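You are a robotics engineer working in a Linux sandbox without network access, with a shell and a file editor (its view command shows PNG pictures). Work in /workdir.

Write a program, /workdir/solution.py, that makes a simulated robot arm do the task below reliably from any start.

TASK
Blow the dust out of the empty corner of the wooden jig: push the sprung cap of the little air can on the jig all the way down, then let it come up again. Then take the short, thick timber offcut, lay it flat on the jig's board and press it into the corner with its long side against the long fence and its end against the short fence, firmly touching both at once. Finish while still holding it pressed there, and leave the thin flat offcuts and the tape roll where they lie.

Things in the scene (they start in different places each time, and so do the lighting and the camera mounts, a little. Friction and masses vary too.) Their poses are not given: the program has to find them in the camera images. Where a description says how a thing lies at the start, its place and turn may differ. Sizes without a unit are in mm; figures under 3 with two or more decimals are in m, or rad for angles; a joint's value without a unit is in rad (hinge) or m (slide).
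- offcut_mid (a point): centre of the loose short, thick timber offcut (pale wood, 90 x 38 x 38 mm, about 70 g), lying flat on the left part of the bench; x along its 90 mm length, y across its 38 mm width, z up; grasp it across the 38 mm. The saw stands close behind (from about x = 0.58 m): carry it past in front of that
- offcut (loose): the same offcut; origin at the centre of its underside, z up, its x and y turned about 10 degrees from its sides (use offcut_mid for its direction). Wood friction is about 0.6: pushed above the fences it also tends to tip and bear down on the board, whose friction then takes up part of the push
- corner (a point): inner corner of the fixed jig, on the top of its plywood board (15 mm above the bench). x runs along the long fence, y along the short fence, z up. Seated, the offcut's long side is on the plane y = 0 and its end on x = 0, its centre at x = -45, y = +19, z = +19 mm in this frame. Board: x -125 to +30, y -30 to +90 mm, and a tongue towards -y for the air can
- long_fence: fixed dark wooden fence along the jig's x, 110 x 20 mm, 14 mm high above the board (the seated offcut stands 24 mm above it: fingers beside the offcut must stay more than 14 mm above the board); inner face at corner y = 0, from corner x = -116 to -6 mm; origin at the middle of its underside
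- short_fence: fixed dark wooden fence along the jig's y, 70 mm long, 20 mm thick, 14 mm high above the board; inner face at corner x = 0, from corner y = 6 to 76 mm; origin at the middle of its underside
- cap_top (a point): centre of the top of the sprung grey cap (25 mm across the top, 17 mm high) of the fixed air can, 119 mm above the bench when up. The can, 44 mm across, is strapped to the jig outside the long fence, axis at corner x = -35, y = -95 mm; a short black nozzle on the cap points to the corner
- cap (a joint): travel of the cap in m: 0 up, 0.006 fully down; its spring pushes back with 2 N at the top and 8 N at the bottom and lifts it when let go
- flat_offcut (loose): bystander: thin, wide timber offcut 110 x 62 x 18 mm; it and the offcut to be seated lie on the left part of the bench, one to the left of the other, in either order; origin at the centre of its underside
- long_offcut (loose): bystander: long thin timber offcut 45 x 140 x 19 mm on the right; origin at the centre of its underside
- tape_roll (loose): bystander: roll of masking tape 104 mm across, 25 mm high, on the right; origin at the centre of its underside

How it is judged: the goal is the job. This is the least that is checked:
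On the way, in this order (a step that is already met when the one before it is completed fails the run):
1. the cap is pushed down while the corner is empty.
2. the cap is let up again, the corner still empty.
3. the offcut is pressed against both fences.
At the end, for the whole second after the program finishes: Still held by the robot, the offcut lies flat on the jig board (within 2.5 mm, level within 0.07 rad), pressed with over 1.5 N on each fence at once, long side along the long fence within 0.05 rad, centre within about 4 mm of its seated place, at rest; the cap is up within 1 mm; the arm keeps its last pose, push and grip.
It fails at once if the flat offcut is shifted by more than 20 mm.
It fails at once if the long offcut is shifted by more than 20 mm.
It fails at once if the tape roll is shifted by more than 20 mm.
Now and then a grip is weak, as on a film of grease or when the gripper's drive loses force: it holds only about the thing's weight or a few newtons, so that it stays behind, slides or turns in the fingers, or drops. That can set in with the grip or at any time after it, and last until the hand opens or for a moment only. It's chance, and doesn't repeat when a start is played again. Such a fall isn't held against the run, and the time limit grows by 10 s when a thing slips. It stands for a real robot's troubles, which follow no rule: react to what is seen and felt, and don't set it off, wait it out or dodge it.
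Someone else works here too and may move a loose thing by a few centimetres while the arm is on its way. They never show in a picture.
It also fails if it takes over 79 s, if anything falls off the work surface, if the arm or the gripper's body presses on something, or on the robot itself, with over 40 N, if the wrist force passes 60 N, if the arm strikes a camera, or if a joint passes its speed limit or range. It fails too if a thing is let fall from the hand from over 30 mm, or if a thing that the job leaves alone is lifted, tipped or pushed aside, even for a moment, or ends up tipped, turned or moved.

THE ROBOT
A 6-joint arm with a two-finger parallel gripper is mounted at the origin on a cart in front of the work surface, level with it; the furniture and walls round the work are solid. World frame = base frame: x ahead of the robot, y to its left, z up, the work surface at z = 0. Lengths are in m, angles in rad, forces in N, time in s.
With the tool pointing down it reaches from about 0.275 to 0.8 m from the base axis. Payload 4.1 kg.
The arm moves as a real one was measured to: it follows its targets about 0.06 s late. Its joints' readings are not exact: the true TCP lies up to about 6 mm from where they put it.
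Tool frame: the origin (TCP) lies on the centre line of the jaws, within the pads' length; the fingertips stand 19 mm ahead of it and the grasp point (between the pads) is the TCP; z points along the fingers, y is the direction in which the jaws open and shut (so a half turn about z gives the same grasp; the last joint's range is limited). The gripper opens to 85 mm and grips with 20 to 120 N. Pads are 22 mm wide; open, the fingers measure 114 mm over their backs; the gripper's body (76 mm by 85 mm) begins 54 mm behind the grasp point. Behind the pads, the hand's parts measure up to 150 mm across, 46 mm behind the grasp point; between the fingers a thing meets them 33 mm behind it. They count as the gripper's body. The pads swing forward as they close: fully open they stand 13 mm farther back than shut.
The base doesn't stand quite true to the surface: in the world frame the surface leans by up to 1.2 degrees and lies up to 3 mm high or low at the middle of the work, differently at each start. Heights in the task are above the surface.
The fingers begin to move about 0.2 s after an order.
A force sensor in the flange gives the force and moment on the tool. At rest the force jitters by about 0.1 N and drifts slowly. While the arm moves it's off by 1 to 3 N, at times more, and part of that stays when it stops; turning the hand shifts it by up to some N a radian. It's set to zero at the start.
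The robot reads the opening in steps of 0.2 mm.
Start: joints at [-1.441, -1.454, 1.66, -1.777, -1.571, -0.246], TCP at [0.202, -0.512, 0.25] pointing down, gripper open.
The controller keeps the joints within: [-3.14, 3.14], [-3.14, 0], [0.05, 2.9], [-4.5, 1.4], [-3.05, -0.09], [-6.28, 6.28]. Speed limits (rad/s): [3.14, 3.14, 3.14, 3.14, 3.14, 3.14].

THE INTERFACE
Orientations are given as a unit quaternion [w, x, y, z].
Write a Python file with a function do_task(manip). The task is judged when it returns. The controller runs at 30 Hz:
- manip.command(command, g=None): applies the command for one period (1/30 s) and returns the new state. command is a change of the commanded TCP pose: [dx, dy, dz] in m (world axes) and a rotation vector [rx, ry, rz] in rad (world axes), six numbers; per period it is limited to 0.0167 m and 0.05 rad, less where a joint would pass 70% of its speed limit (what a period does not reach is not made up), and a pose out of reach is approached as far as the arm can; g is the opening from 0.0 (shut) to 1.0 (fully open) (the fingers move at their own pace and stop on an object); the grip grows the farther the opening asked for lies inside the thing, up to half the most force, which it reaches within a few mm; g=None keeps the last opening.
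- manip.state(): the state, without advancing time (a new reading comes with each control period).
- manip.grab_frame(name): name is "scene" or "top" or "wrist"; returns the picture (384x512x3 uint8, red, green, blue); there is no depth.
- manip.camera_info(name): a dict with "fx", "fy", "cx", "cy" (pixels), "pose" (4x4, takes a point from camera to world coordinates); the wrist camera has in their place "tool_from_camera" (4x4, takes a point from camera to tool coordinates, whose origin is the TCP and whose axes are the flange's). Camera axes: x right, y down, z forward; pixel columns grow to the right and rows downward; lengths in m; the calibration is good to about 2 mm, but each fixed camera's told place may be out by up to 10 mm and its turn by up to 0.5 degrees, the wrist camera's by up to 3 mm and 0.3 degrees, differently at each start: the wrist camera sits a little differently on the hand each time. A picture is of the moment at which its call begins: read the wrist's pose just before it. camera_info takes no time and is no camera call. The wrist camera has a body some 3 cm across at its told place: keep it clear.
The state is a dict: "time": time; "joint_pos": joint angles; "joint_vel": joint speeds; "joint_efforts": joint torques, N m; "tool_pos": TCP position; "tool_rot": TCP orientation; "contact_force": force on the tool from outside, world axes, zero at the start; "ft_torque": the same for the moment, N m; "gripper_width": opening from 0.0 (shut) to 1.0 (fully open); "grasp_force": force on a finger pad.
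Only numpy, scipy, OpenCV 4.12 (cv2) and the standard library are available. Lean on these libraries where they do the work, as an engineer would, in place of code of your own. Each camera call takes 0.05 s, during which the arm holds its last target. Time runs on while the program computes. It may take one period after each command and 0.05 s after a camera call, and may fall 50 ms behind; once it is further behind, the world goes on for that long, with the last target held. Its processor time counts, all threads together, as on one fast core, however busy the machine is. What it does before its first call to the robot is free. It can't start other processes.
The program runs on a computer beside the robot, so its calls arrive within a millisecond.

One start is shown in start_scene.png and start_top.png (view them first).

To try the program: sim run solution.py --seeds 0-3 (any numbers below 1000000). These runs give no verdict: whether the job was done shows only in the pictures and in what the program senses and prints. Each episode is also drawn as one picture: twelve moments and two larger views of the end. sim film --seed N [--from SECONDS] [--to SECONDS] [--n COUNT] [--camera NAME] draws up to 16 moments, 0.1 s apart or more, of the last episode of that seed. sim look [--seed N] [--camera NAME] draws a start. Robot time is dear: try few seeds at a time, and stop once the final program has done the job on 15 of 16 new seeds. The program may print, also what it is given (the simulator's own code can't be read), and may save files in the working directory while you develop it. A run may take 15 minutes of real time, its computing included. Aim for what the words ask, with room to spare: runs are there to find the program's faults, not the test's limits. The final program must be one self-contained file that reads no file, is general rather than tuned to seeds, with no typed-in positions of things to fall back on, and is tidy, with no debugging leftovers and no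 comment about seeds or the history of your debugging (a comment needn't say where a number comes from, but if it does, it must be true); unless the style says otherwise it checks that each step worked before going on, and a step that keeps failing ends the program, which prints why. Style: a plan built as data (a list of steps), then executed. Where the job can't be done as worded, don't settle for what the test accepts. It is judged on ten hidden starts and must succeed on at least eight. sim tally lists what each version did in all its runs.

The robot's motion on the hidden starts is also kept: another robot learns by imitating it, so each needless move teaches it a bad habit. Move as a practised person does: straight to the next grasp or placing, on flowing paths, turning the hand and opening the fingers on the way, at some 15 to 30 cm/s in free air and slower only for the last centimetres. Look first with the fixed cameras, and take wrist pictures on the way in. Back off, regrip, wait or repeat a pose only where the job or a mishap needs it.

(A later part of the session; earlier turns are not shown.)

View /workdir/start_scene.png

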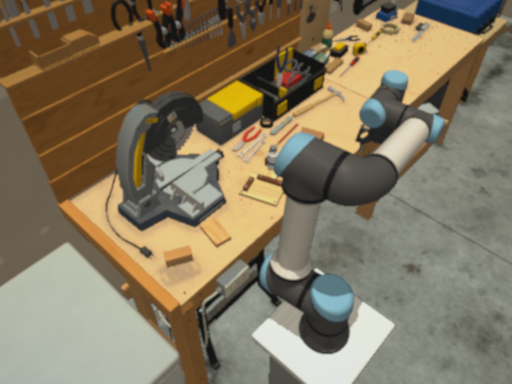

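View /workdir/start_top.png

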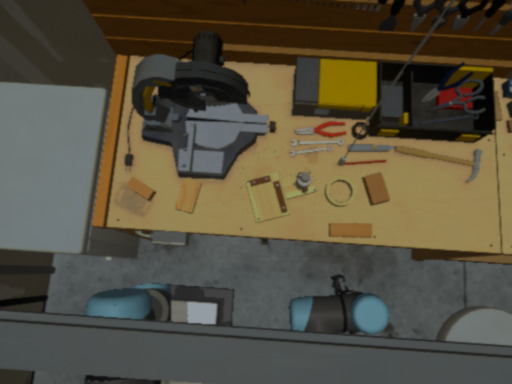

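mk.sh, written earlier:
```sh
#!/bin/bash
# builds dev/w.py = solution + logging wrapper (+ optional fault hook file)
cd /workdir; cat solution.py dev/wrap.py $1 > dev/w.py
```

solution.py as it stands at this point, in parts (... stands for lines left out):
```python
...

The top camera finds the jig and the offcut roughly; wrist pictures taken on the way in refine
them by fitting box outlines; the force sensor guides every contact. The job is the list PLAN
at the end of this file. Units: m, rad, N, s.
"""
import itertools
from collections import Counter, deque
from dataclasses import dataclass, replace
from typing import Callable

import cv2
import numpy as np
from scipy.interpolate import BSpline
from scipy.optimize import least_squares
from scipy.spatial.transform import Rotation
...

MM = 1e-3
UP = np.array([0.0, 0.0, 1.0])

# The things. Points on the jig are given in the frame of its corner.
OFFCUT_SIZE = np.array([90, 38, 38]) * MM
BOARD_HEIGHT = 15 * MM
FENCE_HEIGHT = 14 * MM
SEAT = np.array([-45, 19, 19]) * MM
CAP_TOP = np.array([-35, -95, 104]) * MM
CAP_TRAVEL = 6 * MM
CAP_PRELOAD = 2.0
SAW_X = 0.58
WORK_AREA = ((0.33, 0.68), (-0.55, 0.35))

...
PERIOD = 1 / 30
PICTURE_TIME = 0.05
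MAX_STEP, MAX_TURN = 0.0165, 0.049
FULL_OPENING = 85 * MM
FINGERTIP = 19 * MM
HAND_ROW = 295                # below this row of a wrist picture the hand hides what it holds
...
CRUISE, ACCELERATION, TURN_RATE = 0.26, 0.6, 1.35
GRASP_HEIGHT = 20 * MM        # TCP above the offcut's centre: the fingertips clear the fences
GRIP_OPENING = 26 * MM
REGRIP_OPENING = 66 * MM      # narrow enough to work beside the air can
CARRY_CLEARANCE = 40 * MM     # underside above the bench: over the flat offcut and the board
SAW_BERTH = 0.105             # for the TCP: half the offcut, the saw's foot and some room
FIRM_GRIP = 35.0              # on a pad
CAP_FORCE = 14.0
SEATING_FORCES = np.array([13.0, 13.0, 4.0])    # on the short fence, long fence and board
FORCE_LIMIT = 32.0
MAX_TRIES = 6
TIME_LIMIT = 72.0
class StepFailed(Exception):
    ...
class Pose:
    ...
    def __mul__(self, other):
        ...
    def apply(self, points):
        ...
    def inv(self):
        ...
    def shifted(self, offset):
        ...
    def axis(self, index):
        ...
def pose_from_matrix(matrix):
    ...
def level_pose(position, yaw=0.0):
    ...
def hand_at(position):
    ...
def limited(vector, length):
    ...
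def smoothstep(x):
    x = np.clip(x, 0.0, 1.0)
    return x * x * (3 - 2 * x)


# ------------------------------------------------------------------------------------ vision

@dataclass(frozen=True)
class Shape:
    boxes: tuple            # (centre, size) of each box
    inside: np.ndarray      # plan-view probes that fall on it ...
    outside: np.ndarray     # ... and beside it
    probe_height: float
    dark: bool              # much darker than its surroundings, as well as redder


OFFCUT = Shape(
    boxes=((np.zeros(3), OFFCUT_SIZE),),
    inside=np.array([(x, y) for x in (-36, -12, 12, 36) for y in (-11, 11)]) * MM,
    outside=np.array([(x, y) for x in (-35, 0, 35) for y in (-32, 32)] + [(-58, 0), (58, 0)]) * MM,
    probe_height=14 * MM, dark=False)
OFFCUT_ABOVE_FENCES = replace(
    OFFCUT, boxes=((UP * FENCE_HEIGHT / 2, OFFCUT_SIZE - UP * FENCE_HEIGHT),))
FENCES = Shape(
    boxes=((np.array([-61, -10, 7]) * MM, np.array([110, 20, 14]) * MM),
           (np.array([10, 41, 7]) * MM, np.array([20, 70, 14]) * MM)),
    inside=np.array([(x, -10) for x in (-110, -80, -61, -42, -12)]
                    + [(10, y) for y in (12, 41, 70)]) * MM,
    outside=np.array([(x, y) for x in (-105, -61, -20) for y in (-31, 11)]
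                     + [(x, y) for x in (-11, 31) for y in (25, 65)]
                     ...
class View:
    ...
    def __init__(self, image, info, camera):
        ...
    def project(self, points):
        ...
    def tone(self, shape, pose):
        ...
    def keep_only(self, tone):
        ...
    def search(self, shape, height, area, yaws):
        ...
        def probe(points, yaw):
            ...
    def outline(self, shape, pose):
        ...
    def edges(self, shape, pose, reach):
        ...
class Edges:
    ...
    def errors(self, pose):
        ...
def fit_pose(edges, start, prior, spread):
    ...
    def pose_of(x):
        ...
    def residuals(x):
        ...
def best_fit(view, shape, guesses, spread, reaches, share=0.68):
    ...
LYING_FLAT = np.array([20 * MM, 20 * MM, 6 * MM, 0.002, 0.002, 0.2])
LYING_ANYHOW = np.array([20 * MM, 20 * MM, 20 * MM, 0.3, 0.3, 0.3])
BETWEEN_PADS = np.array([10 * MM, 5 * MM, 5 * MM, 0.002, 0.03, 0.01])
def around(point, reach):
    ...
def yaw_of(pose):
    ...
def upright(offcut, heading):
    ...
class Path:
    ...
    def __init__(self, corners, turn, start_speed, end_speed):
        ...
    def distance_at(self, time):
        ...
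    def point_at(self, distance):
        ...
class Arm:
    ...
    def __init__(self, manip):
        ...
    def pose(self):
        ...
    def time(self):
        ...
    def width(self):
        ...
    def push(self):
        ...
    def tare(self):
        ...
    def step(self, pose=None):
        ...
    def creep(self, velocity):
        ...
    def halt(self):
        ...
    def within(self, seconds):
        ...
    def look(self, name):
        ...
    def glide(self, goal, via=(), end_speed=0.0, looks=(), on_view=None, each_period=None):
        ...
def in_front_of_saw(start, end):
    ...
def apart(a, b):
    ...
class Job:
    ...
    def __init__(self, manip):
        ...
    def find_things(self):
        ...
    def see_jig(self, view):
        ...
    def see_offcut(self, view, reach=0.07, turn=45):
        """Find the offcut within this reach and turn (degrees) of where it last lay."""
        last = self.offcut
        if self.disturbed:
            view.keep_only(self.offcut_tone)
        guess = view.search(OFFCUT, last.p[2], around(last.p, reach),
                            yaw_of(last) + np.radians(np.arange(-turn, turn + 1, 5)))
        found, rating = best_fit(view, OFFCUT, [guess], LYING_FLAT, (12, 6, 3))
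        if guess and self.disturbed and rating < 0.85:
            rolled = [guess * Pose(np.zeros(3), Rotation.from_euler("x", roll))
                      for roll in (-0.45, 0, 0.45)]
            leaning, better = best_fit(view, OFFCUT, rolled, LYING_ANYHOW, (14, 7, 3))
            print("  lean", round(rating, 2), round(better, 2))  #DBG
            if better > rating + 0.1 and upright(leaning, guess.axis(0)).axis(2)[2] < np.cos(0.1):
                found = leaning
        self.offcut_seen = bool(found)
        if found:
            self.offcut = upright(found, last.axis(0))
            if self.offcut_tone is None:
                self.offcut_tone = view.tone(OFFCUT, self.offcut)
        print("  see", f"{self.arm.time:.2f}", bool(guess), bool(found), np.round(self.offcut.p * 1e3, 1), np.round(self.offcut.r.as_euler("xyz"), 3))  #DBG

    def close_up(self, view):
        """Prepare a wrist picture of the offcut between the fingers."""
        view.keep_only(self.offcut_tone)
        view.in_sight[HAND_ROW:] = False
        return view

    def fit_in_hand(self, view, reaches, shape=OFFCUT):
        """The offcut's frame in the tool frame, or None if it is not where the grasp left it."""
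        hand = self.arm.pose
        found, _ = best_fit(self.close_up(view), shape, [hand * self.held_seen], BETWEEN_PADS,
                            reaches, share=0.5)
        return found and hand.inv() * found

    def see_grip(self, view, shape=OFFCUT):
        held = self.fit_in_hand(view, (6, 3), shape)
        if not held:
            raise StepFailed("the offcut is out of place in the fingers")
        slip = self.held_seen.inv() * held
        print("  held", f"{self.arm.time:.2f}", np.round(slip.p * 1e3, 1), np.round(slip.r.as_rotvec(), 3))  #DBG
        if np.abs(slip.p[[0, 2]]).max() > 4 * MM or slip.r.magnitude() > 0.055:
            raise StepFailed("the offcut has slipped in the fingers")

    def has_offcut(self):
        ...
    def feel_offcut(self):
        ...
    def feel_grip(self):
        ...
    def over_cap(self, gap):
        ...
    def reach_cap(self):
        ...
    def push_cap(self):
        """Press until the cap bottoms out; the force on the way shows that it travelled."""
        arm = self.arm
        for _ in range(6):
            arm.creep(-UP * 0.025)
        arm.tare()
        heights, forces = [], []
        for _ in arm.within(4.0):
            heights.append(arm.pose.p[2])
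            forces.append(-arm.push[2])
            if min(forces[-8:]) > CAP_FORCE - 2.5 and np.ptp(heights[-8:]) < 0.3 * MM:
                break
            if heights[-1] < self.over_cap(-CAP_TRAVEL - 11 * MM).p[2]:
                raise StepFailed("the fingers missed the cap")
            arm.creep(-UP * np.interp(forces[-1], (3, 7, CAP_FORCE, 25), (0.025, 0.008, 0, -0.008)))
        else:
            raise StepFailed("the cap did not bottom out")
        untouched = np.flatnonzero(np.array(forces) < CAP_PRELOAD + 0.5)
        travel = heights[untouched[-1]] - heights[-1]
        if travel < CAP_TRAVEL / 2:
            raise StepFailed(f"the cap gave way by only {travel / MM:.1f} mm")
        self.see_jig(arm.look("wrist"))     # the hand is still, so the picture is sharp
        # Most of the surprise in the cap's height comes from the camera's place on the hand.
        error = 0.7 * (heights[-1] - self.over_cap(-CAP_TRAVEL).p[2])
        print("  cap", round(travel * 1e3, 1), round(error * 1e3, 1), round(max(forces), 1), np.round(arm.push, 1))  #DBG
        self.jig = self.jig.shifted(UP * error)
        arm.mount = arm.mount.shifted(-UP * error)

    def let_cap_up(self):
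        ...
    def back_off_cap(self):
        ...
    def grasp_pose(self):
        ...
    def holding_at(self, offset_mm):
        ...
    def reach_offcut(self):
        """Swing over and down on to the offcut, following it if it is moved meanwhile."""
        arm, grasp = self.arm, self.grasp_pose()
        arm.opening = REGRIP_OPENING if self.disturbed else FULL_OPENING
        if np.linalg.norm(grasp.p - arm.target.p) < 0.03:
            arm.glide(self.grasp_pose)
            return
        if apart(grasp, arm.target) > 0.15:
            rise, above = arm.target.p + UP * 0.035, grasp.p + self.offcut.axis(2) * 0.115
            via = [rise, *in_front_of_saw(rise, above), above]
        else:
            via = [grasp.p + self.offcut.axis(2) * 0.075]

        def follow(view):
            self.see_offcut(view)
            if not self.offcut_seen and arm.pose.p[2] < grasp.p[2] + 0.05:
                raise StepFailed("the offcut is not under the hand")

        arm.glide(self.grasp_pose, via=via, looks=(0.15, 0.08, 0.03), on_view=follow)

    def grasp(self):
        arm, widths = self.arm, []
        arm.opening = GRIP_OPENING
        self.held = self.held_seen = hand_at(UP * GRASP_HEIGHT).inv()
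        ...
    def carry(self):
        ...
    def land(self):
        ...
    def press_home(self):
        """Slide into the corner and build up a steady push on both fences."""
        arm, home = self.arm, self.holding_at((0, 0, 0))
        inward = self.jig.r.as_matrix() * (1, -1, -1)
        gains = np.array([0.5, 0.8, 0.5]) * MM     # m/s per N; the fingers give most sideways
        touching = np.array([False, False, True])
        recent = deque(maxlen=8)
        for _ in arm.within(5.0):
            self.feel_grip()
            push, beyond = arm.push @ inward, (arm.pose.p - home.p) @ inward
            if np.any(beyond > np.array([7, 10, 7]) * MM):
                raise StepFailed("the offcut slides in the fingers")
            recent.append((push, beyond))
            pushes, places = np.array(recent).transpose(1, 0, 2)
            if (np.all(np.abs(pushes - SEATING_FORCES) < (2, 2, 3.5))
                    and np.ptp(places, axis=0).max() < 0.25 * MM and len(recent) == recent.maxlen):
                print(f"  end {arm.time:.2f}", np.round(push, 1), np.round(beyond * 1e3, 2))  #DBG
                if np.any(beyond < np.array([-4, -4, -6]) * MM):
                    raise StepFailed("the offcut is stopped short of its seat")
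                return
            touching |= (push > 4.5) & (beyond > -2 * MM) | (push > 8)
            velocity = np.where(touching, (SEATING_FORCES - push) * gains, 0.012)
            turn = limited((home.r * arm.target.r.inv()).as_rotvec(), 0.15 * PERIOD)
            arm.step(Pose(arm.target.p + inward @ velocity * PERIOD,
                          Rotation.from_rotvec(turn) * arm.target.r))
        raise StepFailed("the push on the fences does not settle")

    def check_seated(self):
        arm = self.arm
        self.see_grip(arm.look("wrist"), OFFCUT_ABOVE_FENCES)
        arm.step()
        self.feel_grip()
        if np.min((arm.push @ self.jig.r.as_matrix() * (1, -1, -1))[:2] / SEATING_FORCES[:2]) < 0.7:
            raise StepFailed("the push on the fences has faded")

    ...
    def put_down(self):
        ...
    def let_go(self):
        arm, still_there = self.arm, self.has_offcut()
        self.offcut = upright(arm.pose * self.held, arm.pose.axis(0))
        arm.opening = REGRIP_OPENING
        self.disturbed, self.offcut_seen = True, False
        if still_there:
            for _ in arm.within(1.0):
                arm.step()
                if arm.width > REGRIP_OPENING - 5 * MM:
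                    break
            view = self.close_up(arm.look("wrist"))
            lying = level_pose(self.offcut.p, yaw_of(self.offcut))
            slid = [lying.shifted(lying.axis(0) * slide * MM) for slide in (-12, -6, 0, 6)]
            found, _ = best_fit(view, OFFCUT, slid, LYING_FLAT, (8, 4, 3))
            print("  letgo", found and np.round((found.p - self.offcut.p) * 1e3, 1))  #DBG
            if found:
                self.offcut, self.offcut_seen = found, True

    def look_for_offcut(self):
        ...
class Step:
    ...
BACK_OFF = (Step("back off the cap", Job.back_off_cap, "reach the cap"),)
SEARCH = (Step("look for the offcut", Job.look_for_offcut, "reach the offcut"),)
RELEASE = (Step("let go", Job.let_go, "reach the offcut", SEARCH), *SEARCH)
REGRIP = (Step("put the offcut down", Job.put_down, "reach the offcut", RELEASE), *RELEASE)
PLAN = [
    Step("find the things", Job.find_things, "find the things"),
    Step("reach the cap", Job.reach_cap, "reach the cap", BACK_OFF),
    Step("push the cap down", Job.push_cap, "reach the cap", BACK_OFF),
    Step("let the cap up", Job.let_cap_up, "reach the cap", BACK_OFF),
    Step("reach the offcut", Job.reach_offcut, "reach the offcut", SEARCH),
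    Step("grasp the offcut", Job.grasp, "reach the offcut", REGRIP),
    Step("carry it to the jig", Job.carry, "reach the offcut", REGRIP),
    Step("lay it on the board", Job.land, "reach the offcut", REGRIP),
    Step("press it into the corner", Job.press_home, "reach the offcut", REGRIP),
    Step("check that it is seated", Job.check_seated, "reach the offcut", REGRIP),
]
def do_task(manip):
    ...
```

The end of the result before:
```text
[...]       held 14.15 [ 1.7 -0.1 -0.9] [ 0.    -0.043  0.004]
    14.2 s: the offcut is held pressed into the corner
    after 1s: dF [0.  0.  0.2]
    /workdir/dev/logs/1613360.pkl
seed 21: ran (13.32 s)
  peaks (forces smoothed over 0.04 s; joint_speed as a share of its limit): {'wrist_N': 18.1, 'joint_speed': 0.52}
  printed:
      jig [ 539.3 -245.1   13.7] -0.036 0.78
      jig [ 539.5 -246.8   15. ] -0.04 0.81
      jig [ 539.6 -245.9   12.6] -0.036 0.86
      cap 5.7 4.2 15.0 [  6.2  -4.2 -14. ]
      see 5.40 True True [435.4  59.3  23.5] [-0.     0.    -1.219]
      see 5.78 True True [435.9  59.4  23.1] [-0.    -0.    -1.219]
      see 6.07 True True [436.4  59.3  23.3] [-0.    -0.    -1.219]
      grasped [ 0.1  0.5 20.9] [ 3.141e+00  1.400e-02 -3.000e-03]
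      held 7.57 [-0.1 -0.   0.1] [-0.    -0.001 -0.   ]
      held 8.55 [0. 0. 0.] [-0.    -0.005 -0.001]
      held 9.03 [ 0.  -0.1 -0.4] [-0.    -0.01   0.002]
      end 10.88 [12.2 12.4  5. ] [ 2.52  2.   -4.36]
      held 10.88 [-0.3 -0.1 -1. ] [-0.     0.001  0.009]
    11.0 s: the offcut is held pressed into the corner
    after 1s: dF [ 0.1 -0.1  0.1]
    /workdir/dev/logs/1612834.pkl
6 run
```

```bash
cd /workdir; python3 - <<'E'
s=open('solution.py').read()
def rep(a,b):
    global s
    assert a in s,a
    s=s.replace(a,b)
rep("dataclass, replace","dataclass")
rep("OFFCUT_ABOVE_FENCES = replace(\n    OFFCUT, boxes=((UP * FENCE_HEIGHT / 2, OFFCUT_SIZE - UP * FENCE_HEIGHT),))\n","")
rep("FENCE_HEIGHT = 14 * MM\n","")
rep("reaches, shape=OFFCUT):","reaches):")
rep("best_fit(self.close_up(view), shape,","best_fit(self.close_up(view), OFFCUT,")
rep("def see_grip(self, view, shape=OFFCUT):","def see_grip(self, view, turn_limit=0.04):")
rep("(6, 3), shape)","(6, 3))")
rep("> 0.055","> turn_limit")
rep("OFFCUT_ABOVE_FENCES)","turn_limit=0.12)     # the fences hide its lower edges")
rep('''        # Most of the surprise in the cap's height comes from the camera's place on the hand.
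        error = 0.7 * (heights[-1] - self.over_cap(-CAP_TRAVEL).p[2])
''','''        # The touch gives the jig's height. Half the surprise is put down to the camera's mount.
        error = heights[-1] - self.over_cap(-CAP_TRAVEL).p[2]
''')
rep("arm.mount.shifted(-UP * error)","arm.mount.shifted(-UP * error / 2)")
rep("slid, LYING_FLAT, (8, 4, 3))","slid, LYING_FLAT, (8, 4, 3), share=0.55)")
rep("via = [rise, *in_front_of_saw(rise, above), above]","via, looks = [rise, *in_front_of_saw(rise, above), above], (0.15, 0.08, 0.03)")
rep("via = [grasp.p + self.offcut.axis(2) * 0.075]","via, looks = [grasp.p + self.offcut.axis(2) * 0.075], (0.03,)")
rep("via=via, looks=(0.15, 0.08, 0.03)","via=via, looks=looks")
rep("        recent = deque(maxlen=8)\n","        recent, landing_height = deque(maxlen=8), arm.pose.p[2]\n")
rep('''                if np.any(beyond < np.array([-4, -4, -6]) * MM):
                    raise StepFailed("the offcut is stopped short of its seat")
''','''                if beyond[:2].min() < -4 * MM:
                    raise StepFailed("the offcut is stopped short of its seat")
                if arm.pose.p[2] > landing_height + 1.5 * MM:
                    raise StepFailed("the offcut has tipped up")
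''')
rep('''np.round(beyond * 1e3, 2))  #DBG''','''np.round(beyond * 1e3, 2), round((arm.pose.p[2]-landing_height)*1e3,2))  #DBG''')
open('solution.py','w').write(s)
E
sed -n '/^# -* motion/,$p' solution.py | grep -v DBG
```

```text
# ------------------------------------------------------------------------------------ motion

class Path:
    """A spline through space with a speed for every point of it."""

    def __init__(self, corners, turn, start_speed, end_speed):
        corners = np.array(corners)
        degree = min(2, len(corners) - 1)
        knots = np.r_[[0] * degree, np.linspace(0, 1, len(corners) - degree + 1), [1] * degree]
        self.points = BSpline(knots, corners, degree)(np.linspace(0, 1, 240))
        chords = np.diff(self.points, axis=0)
        lengths = np.linalg.norm(chords, axis=1) + 1e-9
        self.distances = np.r_[0, np.cumsum(lengths)]
        self.length = self.distances[-1]
        bend = np.linalg.norm(np.diff(chords / lengths[:, None], axis=0), axis=1) / lengths[1:]
        top = min(CRUISE, TURN_RATE * self.length * 0.5 / max(turn, 1e-6))
        speeds = np.minimum(top, np.sqrt(ACCELERATION / (bend + 1e-6)))
        speeds = np.r_[start_speed, speeds, end_speed]
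        for k, step in enumerate(lengths):
            speeds[k + 1] = min(speeds[k + 1], np.sqrt(speeds[k] ** 2 + 2 * ACCELERATION * step))
        for k, step in reversed(list(enumerate(lengths))):
            speeds[k] = min(speeds[k], np.sqrt(speeds[k + 1] ** 2 + ACCELERATION * step))
        self.times = np.r_[0, np.cumsum(2 * lengths / (speeds[:-1] + speeds[1:]))]

    def distance_at(self, time):
        return np.interp(time, self.times, self.distances)

    def point_at(self, distance):
        return np.array([np.interp(distance, self.distances, axis) for axis in self.points.T])


class Arm:
    """The robot, with its commanded pose, its recent forces and smooth ways to move it."""

    def __init__(self, manip):
        self.manip = manip
        self.state = manip.state()
        self.target = self.pose
        self.velocity = np.zeros(3)
        self.opening = FULL_OPENING
        self.forces = deque([np.zeros(3)], maxlen=7)
        self.zero = np.zeros(3)
        self.mount = pose_from_matrix(manip.camera_info("wrist")["tool_from_camera"])

    @property
    def pose(self):
        return Pose(np.array(self.state["tool_pos"]),
                    Rotation.from_quat(np.roll(self.state["tool_rot"], -1)))

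    @property
    def time(self):
        return self.state["time"]

    @property
    def width(self):
        return self.state["gripper_width"] * FULL_OPENING

    @property
    def push(self):
        """The force with which the tool presses on things."""
        return self.zero - self.forces[-1]

    def tare(self):
        """Take the recent force as zero, leaving out the two newest readings."""
        self.zero = np.mean(list(self.forces)[:5], axis=0)

    def step(self, pose=None):
        """Spend one period going towards the pose, or holding the last one."""
        pose = pose or self.target
        move = limited(pose.p - self.target.p, MAX_STEP)
        turn = limited((pose.r * self.target.r.inv()).as_rotvec(), MAX_TURN)
        before = self.time
        self.state = self.manip.command(np.r_[move, turn], self.opening / FULL_OPENING)
        self.velocity = move / max(self.time - before, PERIOD)
        self.target = Pose(self.target.p + move, Rotation.from_rotvec(turn) * self.target.r)
        self.forces.append(np.array(self.state["contact_force"]))
        if np.linalg.norm(self.forces[-1]) > FORCE_LIMIT and move @ self.forces[-1] < 0:
            raise StepFailed("the hand ran into something")

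    def creep(self, velocity):
        self.step(self.target.shifted(np.asarray(velocity) * PERIOD))

    def halt(self):
        """Come to rest quickly and, if pressing hard on something, give way to it."""
        velocity = limited(self.velocity, CRUISE)
        while np.linalg.norm(velocity) > 0.05 and np.linalg.norm(self.forces[-1]) < 15:
            velocity = velocity - limited(velocity, 0.05)
            self.creep(velocity)
        for _ in self.within(1.0):
            if np.linalg.norm(self.forces[-1]) < 20:
                break
            self.creep(limited(self.forces[-1], 0.04))

    def within(self, seconds):
        """Loop for at most this long."""
        end = self.time + seconds
        while self.time < end:
            yield

    def look(self, name):
        hand, info = self.pose, self.manip.camera_info(name)
        camera = hand * self.mount if name == "wrist" else pose_from_matrix(info["pose"])
        return View(self.manip.grab_frame(name), info, camera)

    def glide(self, goal, via=(), end_speed=0.0, looks=(), on_view=None, each_period=None):
        """Sweep past the via points to goal(), which may change on the way. With each of the
        distances in looks still to go (if negative: gone), a wrist picture is handed to on_view."""
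        start, planned = self.target, goal()
        turn = (planned.r * start.r.inv()).as_rotvec()
        path = Path([start.p, *via, planned.p], np.linalg.norm(turn),
                    np.linalg.norm(self.velocity), end_speed)
        looks = sorted(look % path.length for look in looks if abs(look) < path.length)
        clock, pace, owed = 0.0, 1.0, 0.0
        correction, correction_rate = np.zeros(6), np.zeros(6)
        while True:
            to_go = path.length - path.distance_at(clock + PERIOD)
            picture_due = bool(looks) and to_go <= looks[-1]
            # The target stands still during a picture: make that up half before, half after.
            lead = PICTURE_TIME / 2 * picture_due
            span, owed = PERIOD + lead + owed, lead

            wanted = goal()
            error = np.r_[wanted.p - planned.p, (wanted.r * planned.r.inv()).as_rotvec()] - correction
            correction_rate += (49 * error - 14 * correction_rate) * PERIOD
            correction += correction_rate * PERIOD
            off_line = np.linalg.norm(error[:3]) + 0.04 * np.linalg.norm(error[3:])
            pace += 0.3 * (min(1.0, (to_go + 4 * MM) / (3 * off_line + 1e-9)) ** 2 - pace)
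            clock += span * pace

            distance = path.distance_at(clock)
            turned = smoothstep((distance / path.length - 0.05) / 0.78)
            self.step(Pose(path.point_at(distance) + correction[:3],
                           Rotation.from_rotvec(correction[3:])
                           * Rotation.from_rotvec(turn * turned) * start.r))
            if picture_due:
                looks = [look for look in looks if look < to_go]
                on_view(self.look("wrist"))
            if each_period:
                each_period()
            if clock >= path.times[-1] and off_line < 0.7 * MM:
                return


def in_front_of_saw(start, end):
    """Two via points between start and end that keep the hand and its load off the saw."""
    if abs(end[1] - start[1]) < 0.10:
        return []
    points = [start + (end - start) * share for share in (0.22, 0.75)]
    return [np.r_[min(point[0], SAW_X - SAW_BERTH), point[1:]] for point in points]


def apart(a, b):
    """Horizontal distance between two poses."""
    return np.linalg.norm((a.p - b.p)[:2])


# ----------------------------------------------------------------------------------- the job

class Job:
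    """What is known about the scene, and the actions that the plan is made of."""

    def __init__(self, manip):
        self.arm = Arm(manip)
        self.jig = None            # frame of the corner
        self.jig_seen = False      # by the wrist camera
        self.offcut = None         # frame of its centre, where it last lay
        self.offcut_tone = None    # its redness in wrist pictures
        self.offcut_seen = False   # in the latest wrist picture
        self.disturbed = False     # it has slipped or fallen, so it may lie on or against things
        self.held = None           # frame of its centre in the tool frame
        self.held_seen = None      # the same as the camera saw it, to tell slips by
        self.aloft = False         # lifted and not yet set down

    # Seeing and feeling

    def find_things(self):
        view = self.arm.look("top")
        self.jig = view.search(FENCES, BOARD_HEIGHT, WORK_AREA, np.radians(np.arange(-60, 61, 4)))
        if self.jig is None:
            raise StepFailed("the jig is not to be seen")
        left_of_jig = (WORK_AREA[0], (self.jig.p[1] + 0.09, WORK_AREA[1][1]))
        found = view.search(OFFCUT, OFFCUT_SIZE[2] / 2, left_of_jig,
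                            np.radians(np.arange(0, 180, 7.5)))
        if found is None:
            raise StepFailed("the offcut is not to be seen")
        self.offcut = upright(found, self.jig.axis(0))

    def see_jig(self, view):
        guess = level_pose(self.jig.p, yaw_of(self.jig))
        if not self.jig_seen:
            guess = view.search(FENCES, BOARD_HEIGHT, around(guess.p, 0.04),
                                yaw_of(guess) + np.radians(np.arange(-8, 9, 2)))
        found, _ = best_fit(view, FENCES, [guess], LYING_FLAT, (12, 6, 3))
        if found:
            self.jig, self.jig_seen = found, True

    def see_offcut(self, view, reach=0.07, turn=45):
        """Find the offcut within this reach and turn (degrees) of where it last lay."""
        last = self.offcut
        if self.disturbed:
            view.keep_only(self.offcut_tone)
        guess = view.search(OFFCUT, last.p[2], around(last.p, reach),
                            yaw_of(last) + np.radians(np.arange(-turn, turn + 1, 5)))
        found, rating = best_fit(view, OFFCUT, [guess], LYING_FLAT, (12, 6, 3))
        if guess and self.disturbed and rating < 0.85:
            rolled = [guess * Pose(np.zeros(3), Rotation.from_euler("x", roll))
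                      for roll in (-0.45, 0, 0.45)]
            leaning, better = best_fit(view, OFFCUT, rolled, LYING_ANYHOW, (14, 7, 3))
            if better > rating + 0.1 and upright(leaning, guess.axis(0)).axis(2)[2] < np.cos(0.1):
                found = leaning
        self.offcut_seen = bool(found)
        if found:
            self.offcut = upright(found, last.axis(0))
            if self.offcut_tone is None:
                self.offcut_tone = view.tone(OFFCUT, self.offcut)

    def close_up(self, view):
        """Prepare a wrist picture of the offcut between the fingers."""
        view.keep_only(self.offcut_tone)
        view.in_sight[HAND_ROW:] = False
        return view

    def fit_in_hand(self, view, reaches):
        """The offcut's frame in the tool frame, or None if it is not where the grasp left it."""
        hand = self.arm.pose
        found, _ = best_fit(self.close_up(view), OFFCUT, [hand * self.held_seen], BETWEEN_PADS,
                            reaches, share=0.5)
        return found and hand.inv() * found

    def see_grip(self, view, turn_limit=0.04):
        held = self.fit_in_hand(view, (6, 3))
        if not held:
            raise StepFailed("the offcut is out of place in the fingers")
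        slip = self.held_seen.inv() * held
        if np.abs(slip.p[[0, 2]]).max() > 4 * MM or slip.r.magnitude() > turn_limit:
            raise StepFailed("the offcut has slipped in the fingers")

    def has_offcut(self):
        return self.arm.width > OFFCUT_SIZE[1] - 4 * MM

    def feel_offcut(self):
        if not self.has_offcut():
            raise StepFailed("the offcut is not in the fingers")
        if self.arm.width > OFFCUT_SIZE[1] + 4 * MM:
            raise StepFailed("the offcut is askew in the fingers")

    def feel_grip(self):
        self.feel_offcut()
        if self.arm.state["grasp_force"] < FIRM_GRIP:
            raise StepFailed("the grip is weak")

    # The air can

    def over_cap(self, gap):
        return self.jig * hand_at(CAP_TOP + UP * (FINGERTIP + gap))

    def reach_cap(self):
        self.arm.opening = 0.0
        self.arm.glide(lambda: self.over_cap(13 * MM), via=[self.over_cap(0.075).p], end_speed=0.025,
                       looks=(0.08, 0.025), on_view=self.see_jig)
        if not self.jig_seen:
            raise StepFailed("the wrist camera has not seen the fences")

    def push_cap(self):
        """Press until the cap bottoms out; the force on the way shows that it travelled."""
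        arm = self.arm
        for _ in range(6):
            arm.creep(-UP * 0.025)
        arm.tare()
        heights, forces = [], []
        for _ in arm.within(4.0):
            heights.append(arm.pose.p[2])
            forces.append(-arm.push[2])
            if min(forces[-8:]) > CAP_FORCE - 2.5 and np.ptp(heights[-8:]) < 0.3 * MM:
                break
            if heights[-1] < self.over_cap(-CAP_TRAVEL - 11 * MM).p[2]:
                raise StepFailed("the fingers missed the cap")
            arm.creep(-UP * np.interp(forces[-1], (3, 7, CAP_FORCE, 25), (0.025, 0.008, 0, -0.008)))
        else:
            raise StepFailed("the cap did not bottom out")
        untouched = np.flatnonzero(np.array(forces) < CAP_PRELOAD + 0.5)
        travel = heights[untouched[-1]] - heights[-1]
        if travel < CAP_TRAVEL / 2:
            raise StepFailed(f"the cap gave way by only {travel / MM:.1f} mm")
        self.see_jig(arm.look("wrist"))     # the hand is still, so the picture is sharp
        # The touch gives the jig's height. Half the surprise is put down to the camera's mount.
        error = heights[-1] - self.over_cap(-CAP_TRAVEL).p[2]
        self.jig = self.jig.shifted(UP * error)
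        arm.mount = arm.mount.shifted(-UP * error / 2)

    def let_cap_up(self):
        """Rise off the cap; its spring must be felt following the fingers."""
        arm, followed = self.arm, []
        top = arm.pose.p[2] + CAP_TRAVEL
        for _ in arm.within(1.5):
            arm.creep(UP * min(0.04, arm.velocity[2] + 0.015))
            gap = arm.pose.p[2] - top
            if -0.75 * CAP_TRAVEL < gap < -0.25 * CAP_TRAVEL:
                followed.append(-arm.push[2])
            if gap > 0:
                break
        if max(followed, default=0.0) < CAP_PRELOAD:
            raise StepFailed("the cap did not spring back")

    def back_off_cap(self):
        """Rise to where the wrist camera sees the jig well, and measure it afresh."""
        self.jig_seen = False
        above = Pose(np.r_[self.arm.target.p[:2], self.over_cap(0.07).p[2]], self.arm.target.r)
        self.arm.glide(lambda: above)
        self.see_jig(self.arm.look("wrist"))

    # The offcut

    def grasp_pose(self):
        return self.offcut * hand_at(UP * GRASP_HEIGHT)

    def holding_at(self, offset_mm):
        """The hand's pose that puts the offcut this far from its seat, along the jig's axes."""
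        return self.jig * level_pose(SEAT + np.array(offset_mm) * MM) * self.held.inv()

    def reach_offcut(self):
        """Swing over and down on to the offcut, following it if it is moved meanwhile."""
        arm, grasp = self.arm, self.grasp_pose()
        arm.opening = REGRIP_OPENING if self.disturbed else FULL_OPENING
        if np.linalg.norm(grasp.p - arm.target.p) < 0.03:
            arm.glide(self.grasp_pose)
            return
        if apart(grasp, arm.target) > 0.15:
            rise, above = arm.target.p + UP * 0.035, grasp.p + self.offcut.axis(2) * 0.115
            via, looks = [rise, *in_front_of_saw(rise, above), above], (0.15, 0.08, 0.03)
        else:
            via, looks = [grasp.p + self.offcut.axis(2) * 0.075], (0.03,)

        def follow(view):
            self.see_offcut(view)
            if not self.offcut_seen and arm.pose.p[2] < grasp.p[2] + 0.05:
                raise StepFailed("the offcut is not under the hand")

        arm.glide(self.grasp_pose, via=via, looks=looks, on_view=follow)

    def grasp(self):
        arm, widths = self.arm, []
        arm.opening = GRIP_OPENING
        self.held = self.held_seen = hand_at(UP * GRASP_HEIGHT).inv()
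        for _ in arm.within(1.0):
            arm.step()
            widths.append(arm.width)
            if arm.width > REGRIP_OPENING - 8 * MM:
                arm.tare()
            elif np.ptp(widths[-2 if arm.state["grasp_force"] > FIRM_GRIP else -5:]) < 0.3 * MM:
                break
        self.feel_grip()
        seen = self.held_seen = self.fit_in_hand(arm.look("wrist"), (12, 6, 3)) or self.held
        if (self.held.inv() * seen).r.magnitude() > 0.11:
            raise StepFailed("the offcut is askew in the fingers")
        # The pads square the offcut up more exactly than the camera can tell.
        self.held = Pose(np.r_[seen.p[:2], (seen.p[2] + GRASP_HEIGHT) / 2], self.held.r)

    def carry(self):
        """Take the offcut, low and in front of the saw, to just short of its seat."""
        arm, goal = self.arm, self.holding_at((-5, 5, 8))
        miss = self.holding_at((0, 0, 0)).inv() * arm.target
        if np.all(np.abs(miss.p) < np.array([20, 20, 6]) * MM) and miss.r.magnitude() < 0.06:
            return      # gripped afresh on the board: it only needs sliding home
        entry = self.holding_at((-10, 16, (CARRY_CLEARANCE - BOARD_HEIGHT) / MM)).p
        lifted = np.r_[arm.target.p[:2], max(entry[2], arm.target.p[2] + 0.025)]
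        via = [lifted, *in_front_of_saw(lifted, entry), entry]
        if self.disturbed:      # straight up first, out from whatever it has come to lie against
            via.insert(0, (arm.target.p + lifted) / 2)
        self.aloft = True
        arm.glide(lambda: goal, via=via, end_speed=0.015, looks=(-0.035, 0.11, 0.025),
                  on_view=self.see_grip, each_period=self.feel_offcut)

    def land(self):
        """Lower the offcut until a jump in the force tells of the board."""
        arm = self.arm
        while self.aloft:
            arm.creep(-UP * 0.014)
            arm.tare()
            height = arm.pose.p[2] - self.holding_at((0, 0, 0)).p[2]
            self.aloft = not (-arm.push[2] > 3.5 and height < 6 * MM)
            self.feel_offcut()
            if height < MM:
                self.feel_grip()
            if height < -6 * MM:
                raise StepFailed("the board is not felt under the offcut")

    def press_home(self):
        """Slide into the corner and build up a steady push on both fences."""
        arm, home = self.arm, self.holding_at((0, 0, 0))
        inward = self.jig.r.as_matrix() * (1, -1, -1)
        gains = np.array([0.5, 0.8, 0.5]) * MM     # m/s per N; the fingers give most sideways
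        touching = np.array([False, False, True])
        recent, landing_height = deque(maxlen=8), arm.pose.p[2]
        for _ in arm.within(5.0):
            self.feel_grip()
            push, beyond = arm.push @ inward, (arm.pose.p - home.p) @ inward
            if np.any(beyond > np.array([7, 10, 7]) * MM):
                raise StepFailed("the offcut slides in the fingers")
            recent.append((push, beyond))
            pushes, places = np.array(recent).transpose(1, 0, 2)
            if (np.all(np.abs(pushes - SEATING_FORCES) < (2, 2, 3.5))
                    and np.ptp(places, axis=0).max() < 0.25 * MM and len(recent) == recent.maxlen):
                if beyond[:2].min() < -4 * MM:
                    raise StepFailed("the offcut is stopped short of its seat")
                if arm.pose.p[2] > landing_height + 1.5 * MM:
                    raise StepFailed("the offcut has tipped up")
                return
            touching |= (push > 4.5) & (beyond > -2 * MM) | (push > 8)
            velocity = np.where(touching, (SEATING_FORCES - push) * gains, 0.012)
            turn = limited((home.r * arm.target.r.inv()).as_rotvec(), 0.15 * PERIOD)
            arm.step(Pose(arm.target.p + inward @ velocity * PERIOD,
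                          Rotation.from_rotvec(turn) * arm.target.r))
        raise StepFailed("the push on the fences does not settle")

    def check_seated(self):
        arm = self.arm
        self.see_grip(arm.look("wrist"), turn_limit=0.12)     # the fences hide its lower edges
        arm.step()
        self.feel_grip()
        if np.min((arm.push @ self.jig.r.as_matrix() * (1, -1, -1))[:2] / SEATING_FORCES[:2]) < 0.7:
            raise StepFailed("the push on the fences has faded")

    # After a mishap

    def put_down(self):
        """If the offcut is still in the fingers, stand it on the nearer place known to be free."""
        arm = self.arm
        if self.aloft and self.has_offcut():
            place = min(self.grasp_pose(), self.holding_at((-10, 10, 0)),
                        key=lambda pose: apart(pose, arm.target))
            above = Pose(np.r_[place.p[:2], arm.target.p[2]], place.r)
            if apart(above, arm.target) > 8 * MM:
                arm.glide(lambda: above, via=in_front_of_saw(arm.target.p, above.p))
            for _ in range(4):
                arm.creep(-UP * 0.01)
            arm.tare()
            while self.has_offcut() and -arm.push[2] < 5 and arm.pose.p[2] > place.p[2] + MM:
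                arm.creep(-UP * 0.025)
        self.aloft = False

    def let_go(self):
        arm, still_there = self.arm, self.has_offcut()
        self.offcut = upright(arm.pose * self.held, arm.pose.axis(0))
        arm.opening = REGRIP_OPENING
        self.disturbed, self.offcut_seen = True, False
        if still_there:
            for _ in arm.within(1.0):
                arm.step()
                if arm.width > REGRIP_OPENING - 5 * MM:
                    break
            view = self.close_up(arm.look("wrist"))
            lying = level_pose(self.offcut.p, yaw_of(self.offcut))
            slid = [lying.shifted(lying.axis(0) * slide * MM) for slide in (-12, -6, 0, 6)]
            found, _ = best_fit(view, OFFCUT, slid, LYING_FLAT, (8, 4, 3), share=0.55)
            if found:
                self.offcut, self.offcut_seen = found, True

    def look_for_offcut(self):
        """Unless it lies in sight between the fingers, rise until the wrist camera finds it."""
        arm = self.arm
        if self.offcut_seen:
            return
        yaw = yaw_of(arm.target)
        self.offcut = level_pose([*self.offcut.p[:2], self.jig.p[2] + 10 * MM], yaw)
        for height, reach in ((0.14, 0.10), (0.20, 0.14), (0.27, 0.20)):
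            above = level_pose([*arm.target.p[:2], height], yaw) * hand_at((0, 0, 0))
            arm.glide(lambda: above)
            self.see_offcut(arm.look("wrist"), reach, turn=90)
            if self.offcut_seen:
                self.offcut = upright(self.offcut, self.jig.axis(0) + 0.5 * arm.target.axis(0))
                return
        raise StepFailed("the offcut is nowhere to be seen")


# ---------------------------------------------------------------------------------- the plan

@dataclass(frozen=True)
class Step:
    name: str
    action: Callable
    resume_at: str       # the step of the plan to go on from if this one fails ...
    remedy: tuple = ()   # ... after these steps


BACK_OFF = (Step("back off the cap", Job.back_off_cap, "reach the cap"),)
SEARCH = (Step("look for the offcut", Job.look_for_offcut, "reach the offcut"),)
RELEASE = (Step("let go", Job.let_go, "reach the offcut", SEARCH), *SEARCH)
REGRIP = (Step("put the offcut down", Job.put_down, "reach the offcut", RELEASE), *RELEASE)

PLAN = [
    Step("find the things", Job.find_things, "find the things"),
    Step("reach the cap", Job.reach_cap, "reach the cap", BACK_OFF),
    Step("push the cap down", Job.push_cap, "reach the cap", BACK_OFF),
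    Step("let the cap up", Job.let_cap_up, "reach the cap", BACK_OFF),
    Step("reach the offcut", Job.reach_offcut, "reach the offcut", SEARCH),
    Step("grasp the offcut", Job.grasp, "reach the offcut", REGRIP),
    Step("carry it to the jig", Job.carry, "reach the offcut", REGRIP),
    Step("lay it on the board", Job.land, "reach the offcut", REGRIP),
    Step("press it into the corner", Job.press_home, "reach the offcut", REGRIP),
    Step("check that it is seated", Job.check_seated, "reach the offcut", REGRIP),
]


def do_task(manip):
    job, failures, to_do = Job(manip), Counter(), deque(PLAN)
    names = [step.name for step in PLAN]
    while to_do:
        step = to_do.popleft()
        try:
            step.action(job)
        except StepFailed as reason:
            print(f"{job.arm.time:.1f} s: could not {step.name}: {reason}")
            job.arm.halt()
            failures[step.name] += 1
            if failures[step.name] >= MAX_TRIES or job.arm.time > TIME_LIMIT:
                print(f"Giving up at '{step.name}' after {failures[step.name]} failure(s): {reason}")
                return
            to_do = deque([*step.remedy, *PLAN[names.index(step.resume_at):]])
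    print(f"{job.arm.time:.1f} s: the offcut is held pressed into the corner")
```

```bash
cd /workdir; python3 - <<'E'
s=open('solution.py').read()
def rep(a,b):
    global s
    assert a in s,a
    s=s.replace(a,b)
rep("travel = heights[untouched[-1]] - heights[-1]","travel = heights[max(untouched, default=0)] - heights[-1]")
rep("        self.offcut_seen = False   # in the latest wrist picture\n","        self.astride = False       # after letting go, it was seen between the open fingers\n")
rep('''of where it last lay."""''','''of where it last lay; say if so."""''')
rep("        self.offcut_seen = bool(found)\n","")
rep('''np.round(self.offcut.r.as_euler("xyz"), 3))  #DBG
''','''np.round(self.offcut.r.as_euler("xyz"), 3))  #DBG
        return bool(found)
''')
rep('''            self.see_offcut(view)
            if not self.offcut_seen and''','''            if not self.see_offcut(view) and''')
rep("        arm, grasp = self.arm, self.grasp_pose()\n","        arm, grasp = self.arm, self.grasp_pose()\n        self.astride = False\n")
rep("self.disturbed, self.offcut_seen = True, False","self.disturbed, self.aloft = True, False")
rep("self.offcut, self.offcut_seen = found, True","self.offcut, self.astride = found, True")
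rep("        if self.offcut_seen:\n            return\n","        if self.astride:\n            return\n")
rep('''            self.see_offcut(arm.look("wrist"), reach, turn=90)
            if self.offcut_seen:''','''            if self.see_offcut(arm.look("wrist"), reach, turn=90):''')
rep("((0.14, 0.10), (0.20, 0.14)","((0.125, 0.09), (0.19, 0.14)")
rep('''        if self.arm.width > OFFCUT_SIZE[1] + 4 * MM:
            raise StepFailed("the offcut is askew in the fingers")

    def feel_grip(self):
        self.feel_offcut()
''','''
    def feel_grip(self):
        self.feel_offcut()
        if self.arm.width > OFFCUT_SIZE[1] + 4 * MM:
            raise StepFailed("the offcut is askew in the fingers")
''')
rep("via=in_front_of_saw(arm.target.p, above.p))","via=in_front_of_saw(arm.target.p, above.p),\n                          each_period=self.feel_offcut)")
rep('''                arm.creep(-UP * 0.025)
        self.aloft = False
''','''                arm.creep(-UP * 0.025)
''')
rep('''    @staticmethod\n''','') if '@staticmethod' in s else None
rep('''    # Seeing and feeling
''','''    @property
    def inward(self):
        """Columns: the directions towards the short fence, the long fence and the board."""
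        return self.jig.r.as_matrix() * (1, -1, -1)

    # Seeing and feeling
''')
rep('''        arm, home = self.arm, self.holding_at((0, 0, 0))
        inward = self.jig.r.as_matrix() * (1, -1, -1)
''','''        arm, home, inward = self.arm, self.holding_at((0, 0, 0)), self.inward
''')
rep('''        if np.min((arm.push @ self.jig.r.as_matrix() * (1, -1, -1))[:2] / SEATING_FORCES[:2]) < 0.7:
            raise StepFailed("the push on the fences has faded")
''','''        short, long, _ = arm.push @ self.inward
        if short < 0.7 * SEATING_FORCES[0] or long < 0.7 * SEATING_FORCES[1]:
            raise StepFailed("the push on the fences has faded")
        print(f"{arm.time:.1f} s: seated, pushing {short:.1f} N towards the short fence "
              f"and {long:.1f} N towards the long one")
''')
rep('''    print(f"{job.arm.time:.1f} s: the offcut is held pressed into the corner")\n''','')
rep('''        self.arm.opening = 0.0
        self.arm.glide(lambda: self.over_cap(13 * MM), via=[self.over_cap(0.075).p], end_speed=0.025,
                       looks=''','''        self.arm.opening = 0.0
        self.arm.glide(lambda: self.over_cap(13 * MM), via=[self.over_cap(0.075).p],
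                       end_speed=0.025, looks=''')
open('solution.py','w').write(s)
E
(cat dev/hook.py; echo "TRIGGER=lambda j: True") > dev/hB.py
(cat dev/hook.py; echo "TRIGGER=lambda j: (j.jig.inv()*j.arm.pose).p[1]<0.150") > dev/hA.py
dev/mk.sh dev/hB.py; sim run dev/w.py --seeds 22 | grep -v " ok \|drawn\|follow\|held [0-9]"; dev/mk.sh dev/hA.py; sim run dev/w.py --seeds 23,24,25 | grep -v " ok \|drawn\|follow\|held [0-9]"
```

```text
seed 22: ran (16.2 s)
  peaks (forces smoothed over 0.04 s; joint_speed as a share of its limit): {'wrist_N': 19.11, 'joint_speed': 0.31}
  printed:
      jig [ 563.5 -277.4   11.8] 0.277 0.89
      jig [ 563.8 -278.5   12.4] 0.277 0.9
      jig [ 563.9 -278.6   11.9] 0.277 0.85
      cap 5.3 3.0 13.9 [  6.1  -4.9 -13.9]
      see 5.60 True True [433.  -72.8  16.6] [0.    0.    0.528]
      see 6.02 True True [433.9 -73.1  16.8] [-0.   -0.    0.53]
      see 6.30 True True [434.3 -73.2  17.2] [ 0.    -0.     0.532]
      grasped [ 0.4  0.7 20.8] [ 3.141e+00  2.000e-03 -0.000e+00]
    7.7 s: could not carry it to the jig: the offcut is not in the fingers
      see 8.60 True True [432.9 -72.8  17.2] [-0.    -0.     0.527]
      see 9.15 True True [433.2 -72.8  17. ] [-0.    -0.     0.526]
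      grasped [ 0.1  0.8 21.2] [ 3.141  0.007 -0.004]
      end 13.77 [12.  12.6  5.4] [1.72 1.1  1.06] 0.37
    13.8 s: seated, pushing 12.1 N towards the short fence and 12.5 N towards the long one
    after 1s: dF [-0.  -0.1  0.1]
    /workdir/dev/logs/1627181.pkl
1 run
seed 23: ran (17.85 s)
  peaks (forces smoothed over 0.04 s; joint_speed as a share of its limit): {'wrist_N': 19.8, 'joint_speed': 0.47}; upsets: ['offcut was moved 27 mm at 5.5 s']
  printed:
      jig [ 555.  -315.8   18.5] -0.021 0.8
      jig [ 554.9 -316.8   19.1] -0.022 0.81
      jig [ 555.2 -317.1   19.4] -0.023 0.8
      cap 6.1 1.1 13.7 [  4.9  -4.5 -13.7]
      see 6.13 True False [564. 125.  19.] [ 0.     0.    -1.047]
      see 6.45 True True [581.5 158.6  19.9] [-0.    -0.    -0.961]
      see 6.90 True True [582.3 157.8  20.6] [-0.   -0.   -0.96]
      grasped [-0.2  0.8 21.2] [ 3.142  0.025 -0.   ]
    10.3 s: could not carry it to the jig: the offcut is not in the fingers
      see 11.17 True True [ 495.  -249.1   39.5] [-0.   -0.   -0.06]
      see 11.68 True True [ 495.3 -249.1   39.6] [-0.    -0.    -0.059]
      grasped [ 0.1  0.7 21.6] [ 3.141e+00  2.800e-02 -3.000e-03]
      end 15.42 [12.  12.6  5.5] [ 1.69  1.37 -0.55] 0.37
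    15.5 s: seated, pushing 12.1 N towards the short fence and 12.8 N towards the long one
    after 1s: dF [-0.  -0.2  0.1]
    /workdir/dev/logs/1631959.pkl
seed 24: stopped at 13.95 s: the force at the wrist passed 60 N (13.95 s)
  peaks (forces smoothed over 0.04 s; joint_speed as a share of its limit): {'wrist_N': 65.8, 'joint_speed': 0.31}; upsets: ['offcut was moved 35 mm at 5.8 s']
  printed:
      jig [ 572.  -321.1   13.7] 0.202 0.77
      jig [ 571.6 -321.7   13.4] 0.205 0.71
      jig [ 571.9 -322.8   15.3] 0.203 0.67
      cap 6.2 -0.3 13.8 [  5.3  -5.4 -13.8]
      see 6.87 True True [421.5 261.6  18.3] [-0.    -0.     0.016]
      see 7.22 True True [426.2 262.8  26. ] [-0.    -0.     0.011]
      see 7.50 True True [439.4 264.7  17.4] [ 0.    -0.     0.016]
      grasped [ 1.3 -2.3 21.9] [ 3.142e+00 -1.400e-02 -3.000e-03]
    9.1 s: could not carry it to the jig: the hand ran into something
    9.2 s: could not put the offcut down: the hand ran into something
      letgo [11.6  0.4 -1.7]
      grasped [ 1.9 -2.2 20.2] [ 3.142 -0.016  0.   ]
    10.7 s: could not carry it to the jig: the hand ran into something
    10.8 s: could not put the offcut down: the hand ran into something
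      letgo [12.1  0.5 -0.6]
      grasped [ 2.7 -2.2 20.3] [ 3.142e+00 -4.000e-03  1.000e-03]
    12.3 s: could not carry it to the jig: the hand ran into something
    12.4 s: could not put the offcut down: the hand ran into something
      letgo [ 9.5  0.4 -0.3]
      grasped [ 3.3 -2.2 20.6] [-3.142e+00  3.000e-03 -2.000e-03]
    13.9 s: could not carry it to the jig: the hand ran into something
seed 25: ran (17.7 s)
  peaks (forces smoothed over 0.04 s; joint_speed as a share of its limit): {'wrist_N': 19.55, 'joint_speed': 0.31}
  printed:
      jig [ 560.1 -338.6   14.1] 0.119 0.83
      jig [ 559.9 -340.3   15.4] 0.117 0.83
      jig [ 559.9 -340.    13.7] 0.12 0.82
      cap 5.8 3.5 13.7 [  6.   -5.3 -13.6]
      see 6.33 True True [477.6 167.6  18.6] [0.001 0.    0.302]
      see 6.68 True True [478.  166.7  18.2] [0.    0.    0.307]
      see 6.97 True True [478.5 166.3  18.6] [-0.     0.     0.308]
      grasped [ 0.6 -1.3 21. ] [ 3.142e+00  1.000e-03 -3.000e-03]
    10.2 s: could not carry it to the jig: the offcut is not in the fingers
      see 11.10 True True [ 493.4 -287.4   35.9] [0.    0.    0.121]
      see 11.58 True True [ 493.7 -287.6   36.1] [-0.     0.     0.121]
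      grasped [ 0.1 -1.3 20.9] [ 3.142e+00  3.000e-03 -4.000e-03]
      end 15.27 [12.1 12.1  5.8] [1.66 2.45 0.02] 0.19
    15.3 s: seated, pushing 12.1 N towards the short fence and 12.2 N towards the long one
    after 1s: dF [-0.1 -0.2  0.1]
    /workdir/dev/logs/1632181.pkl
3 run
```

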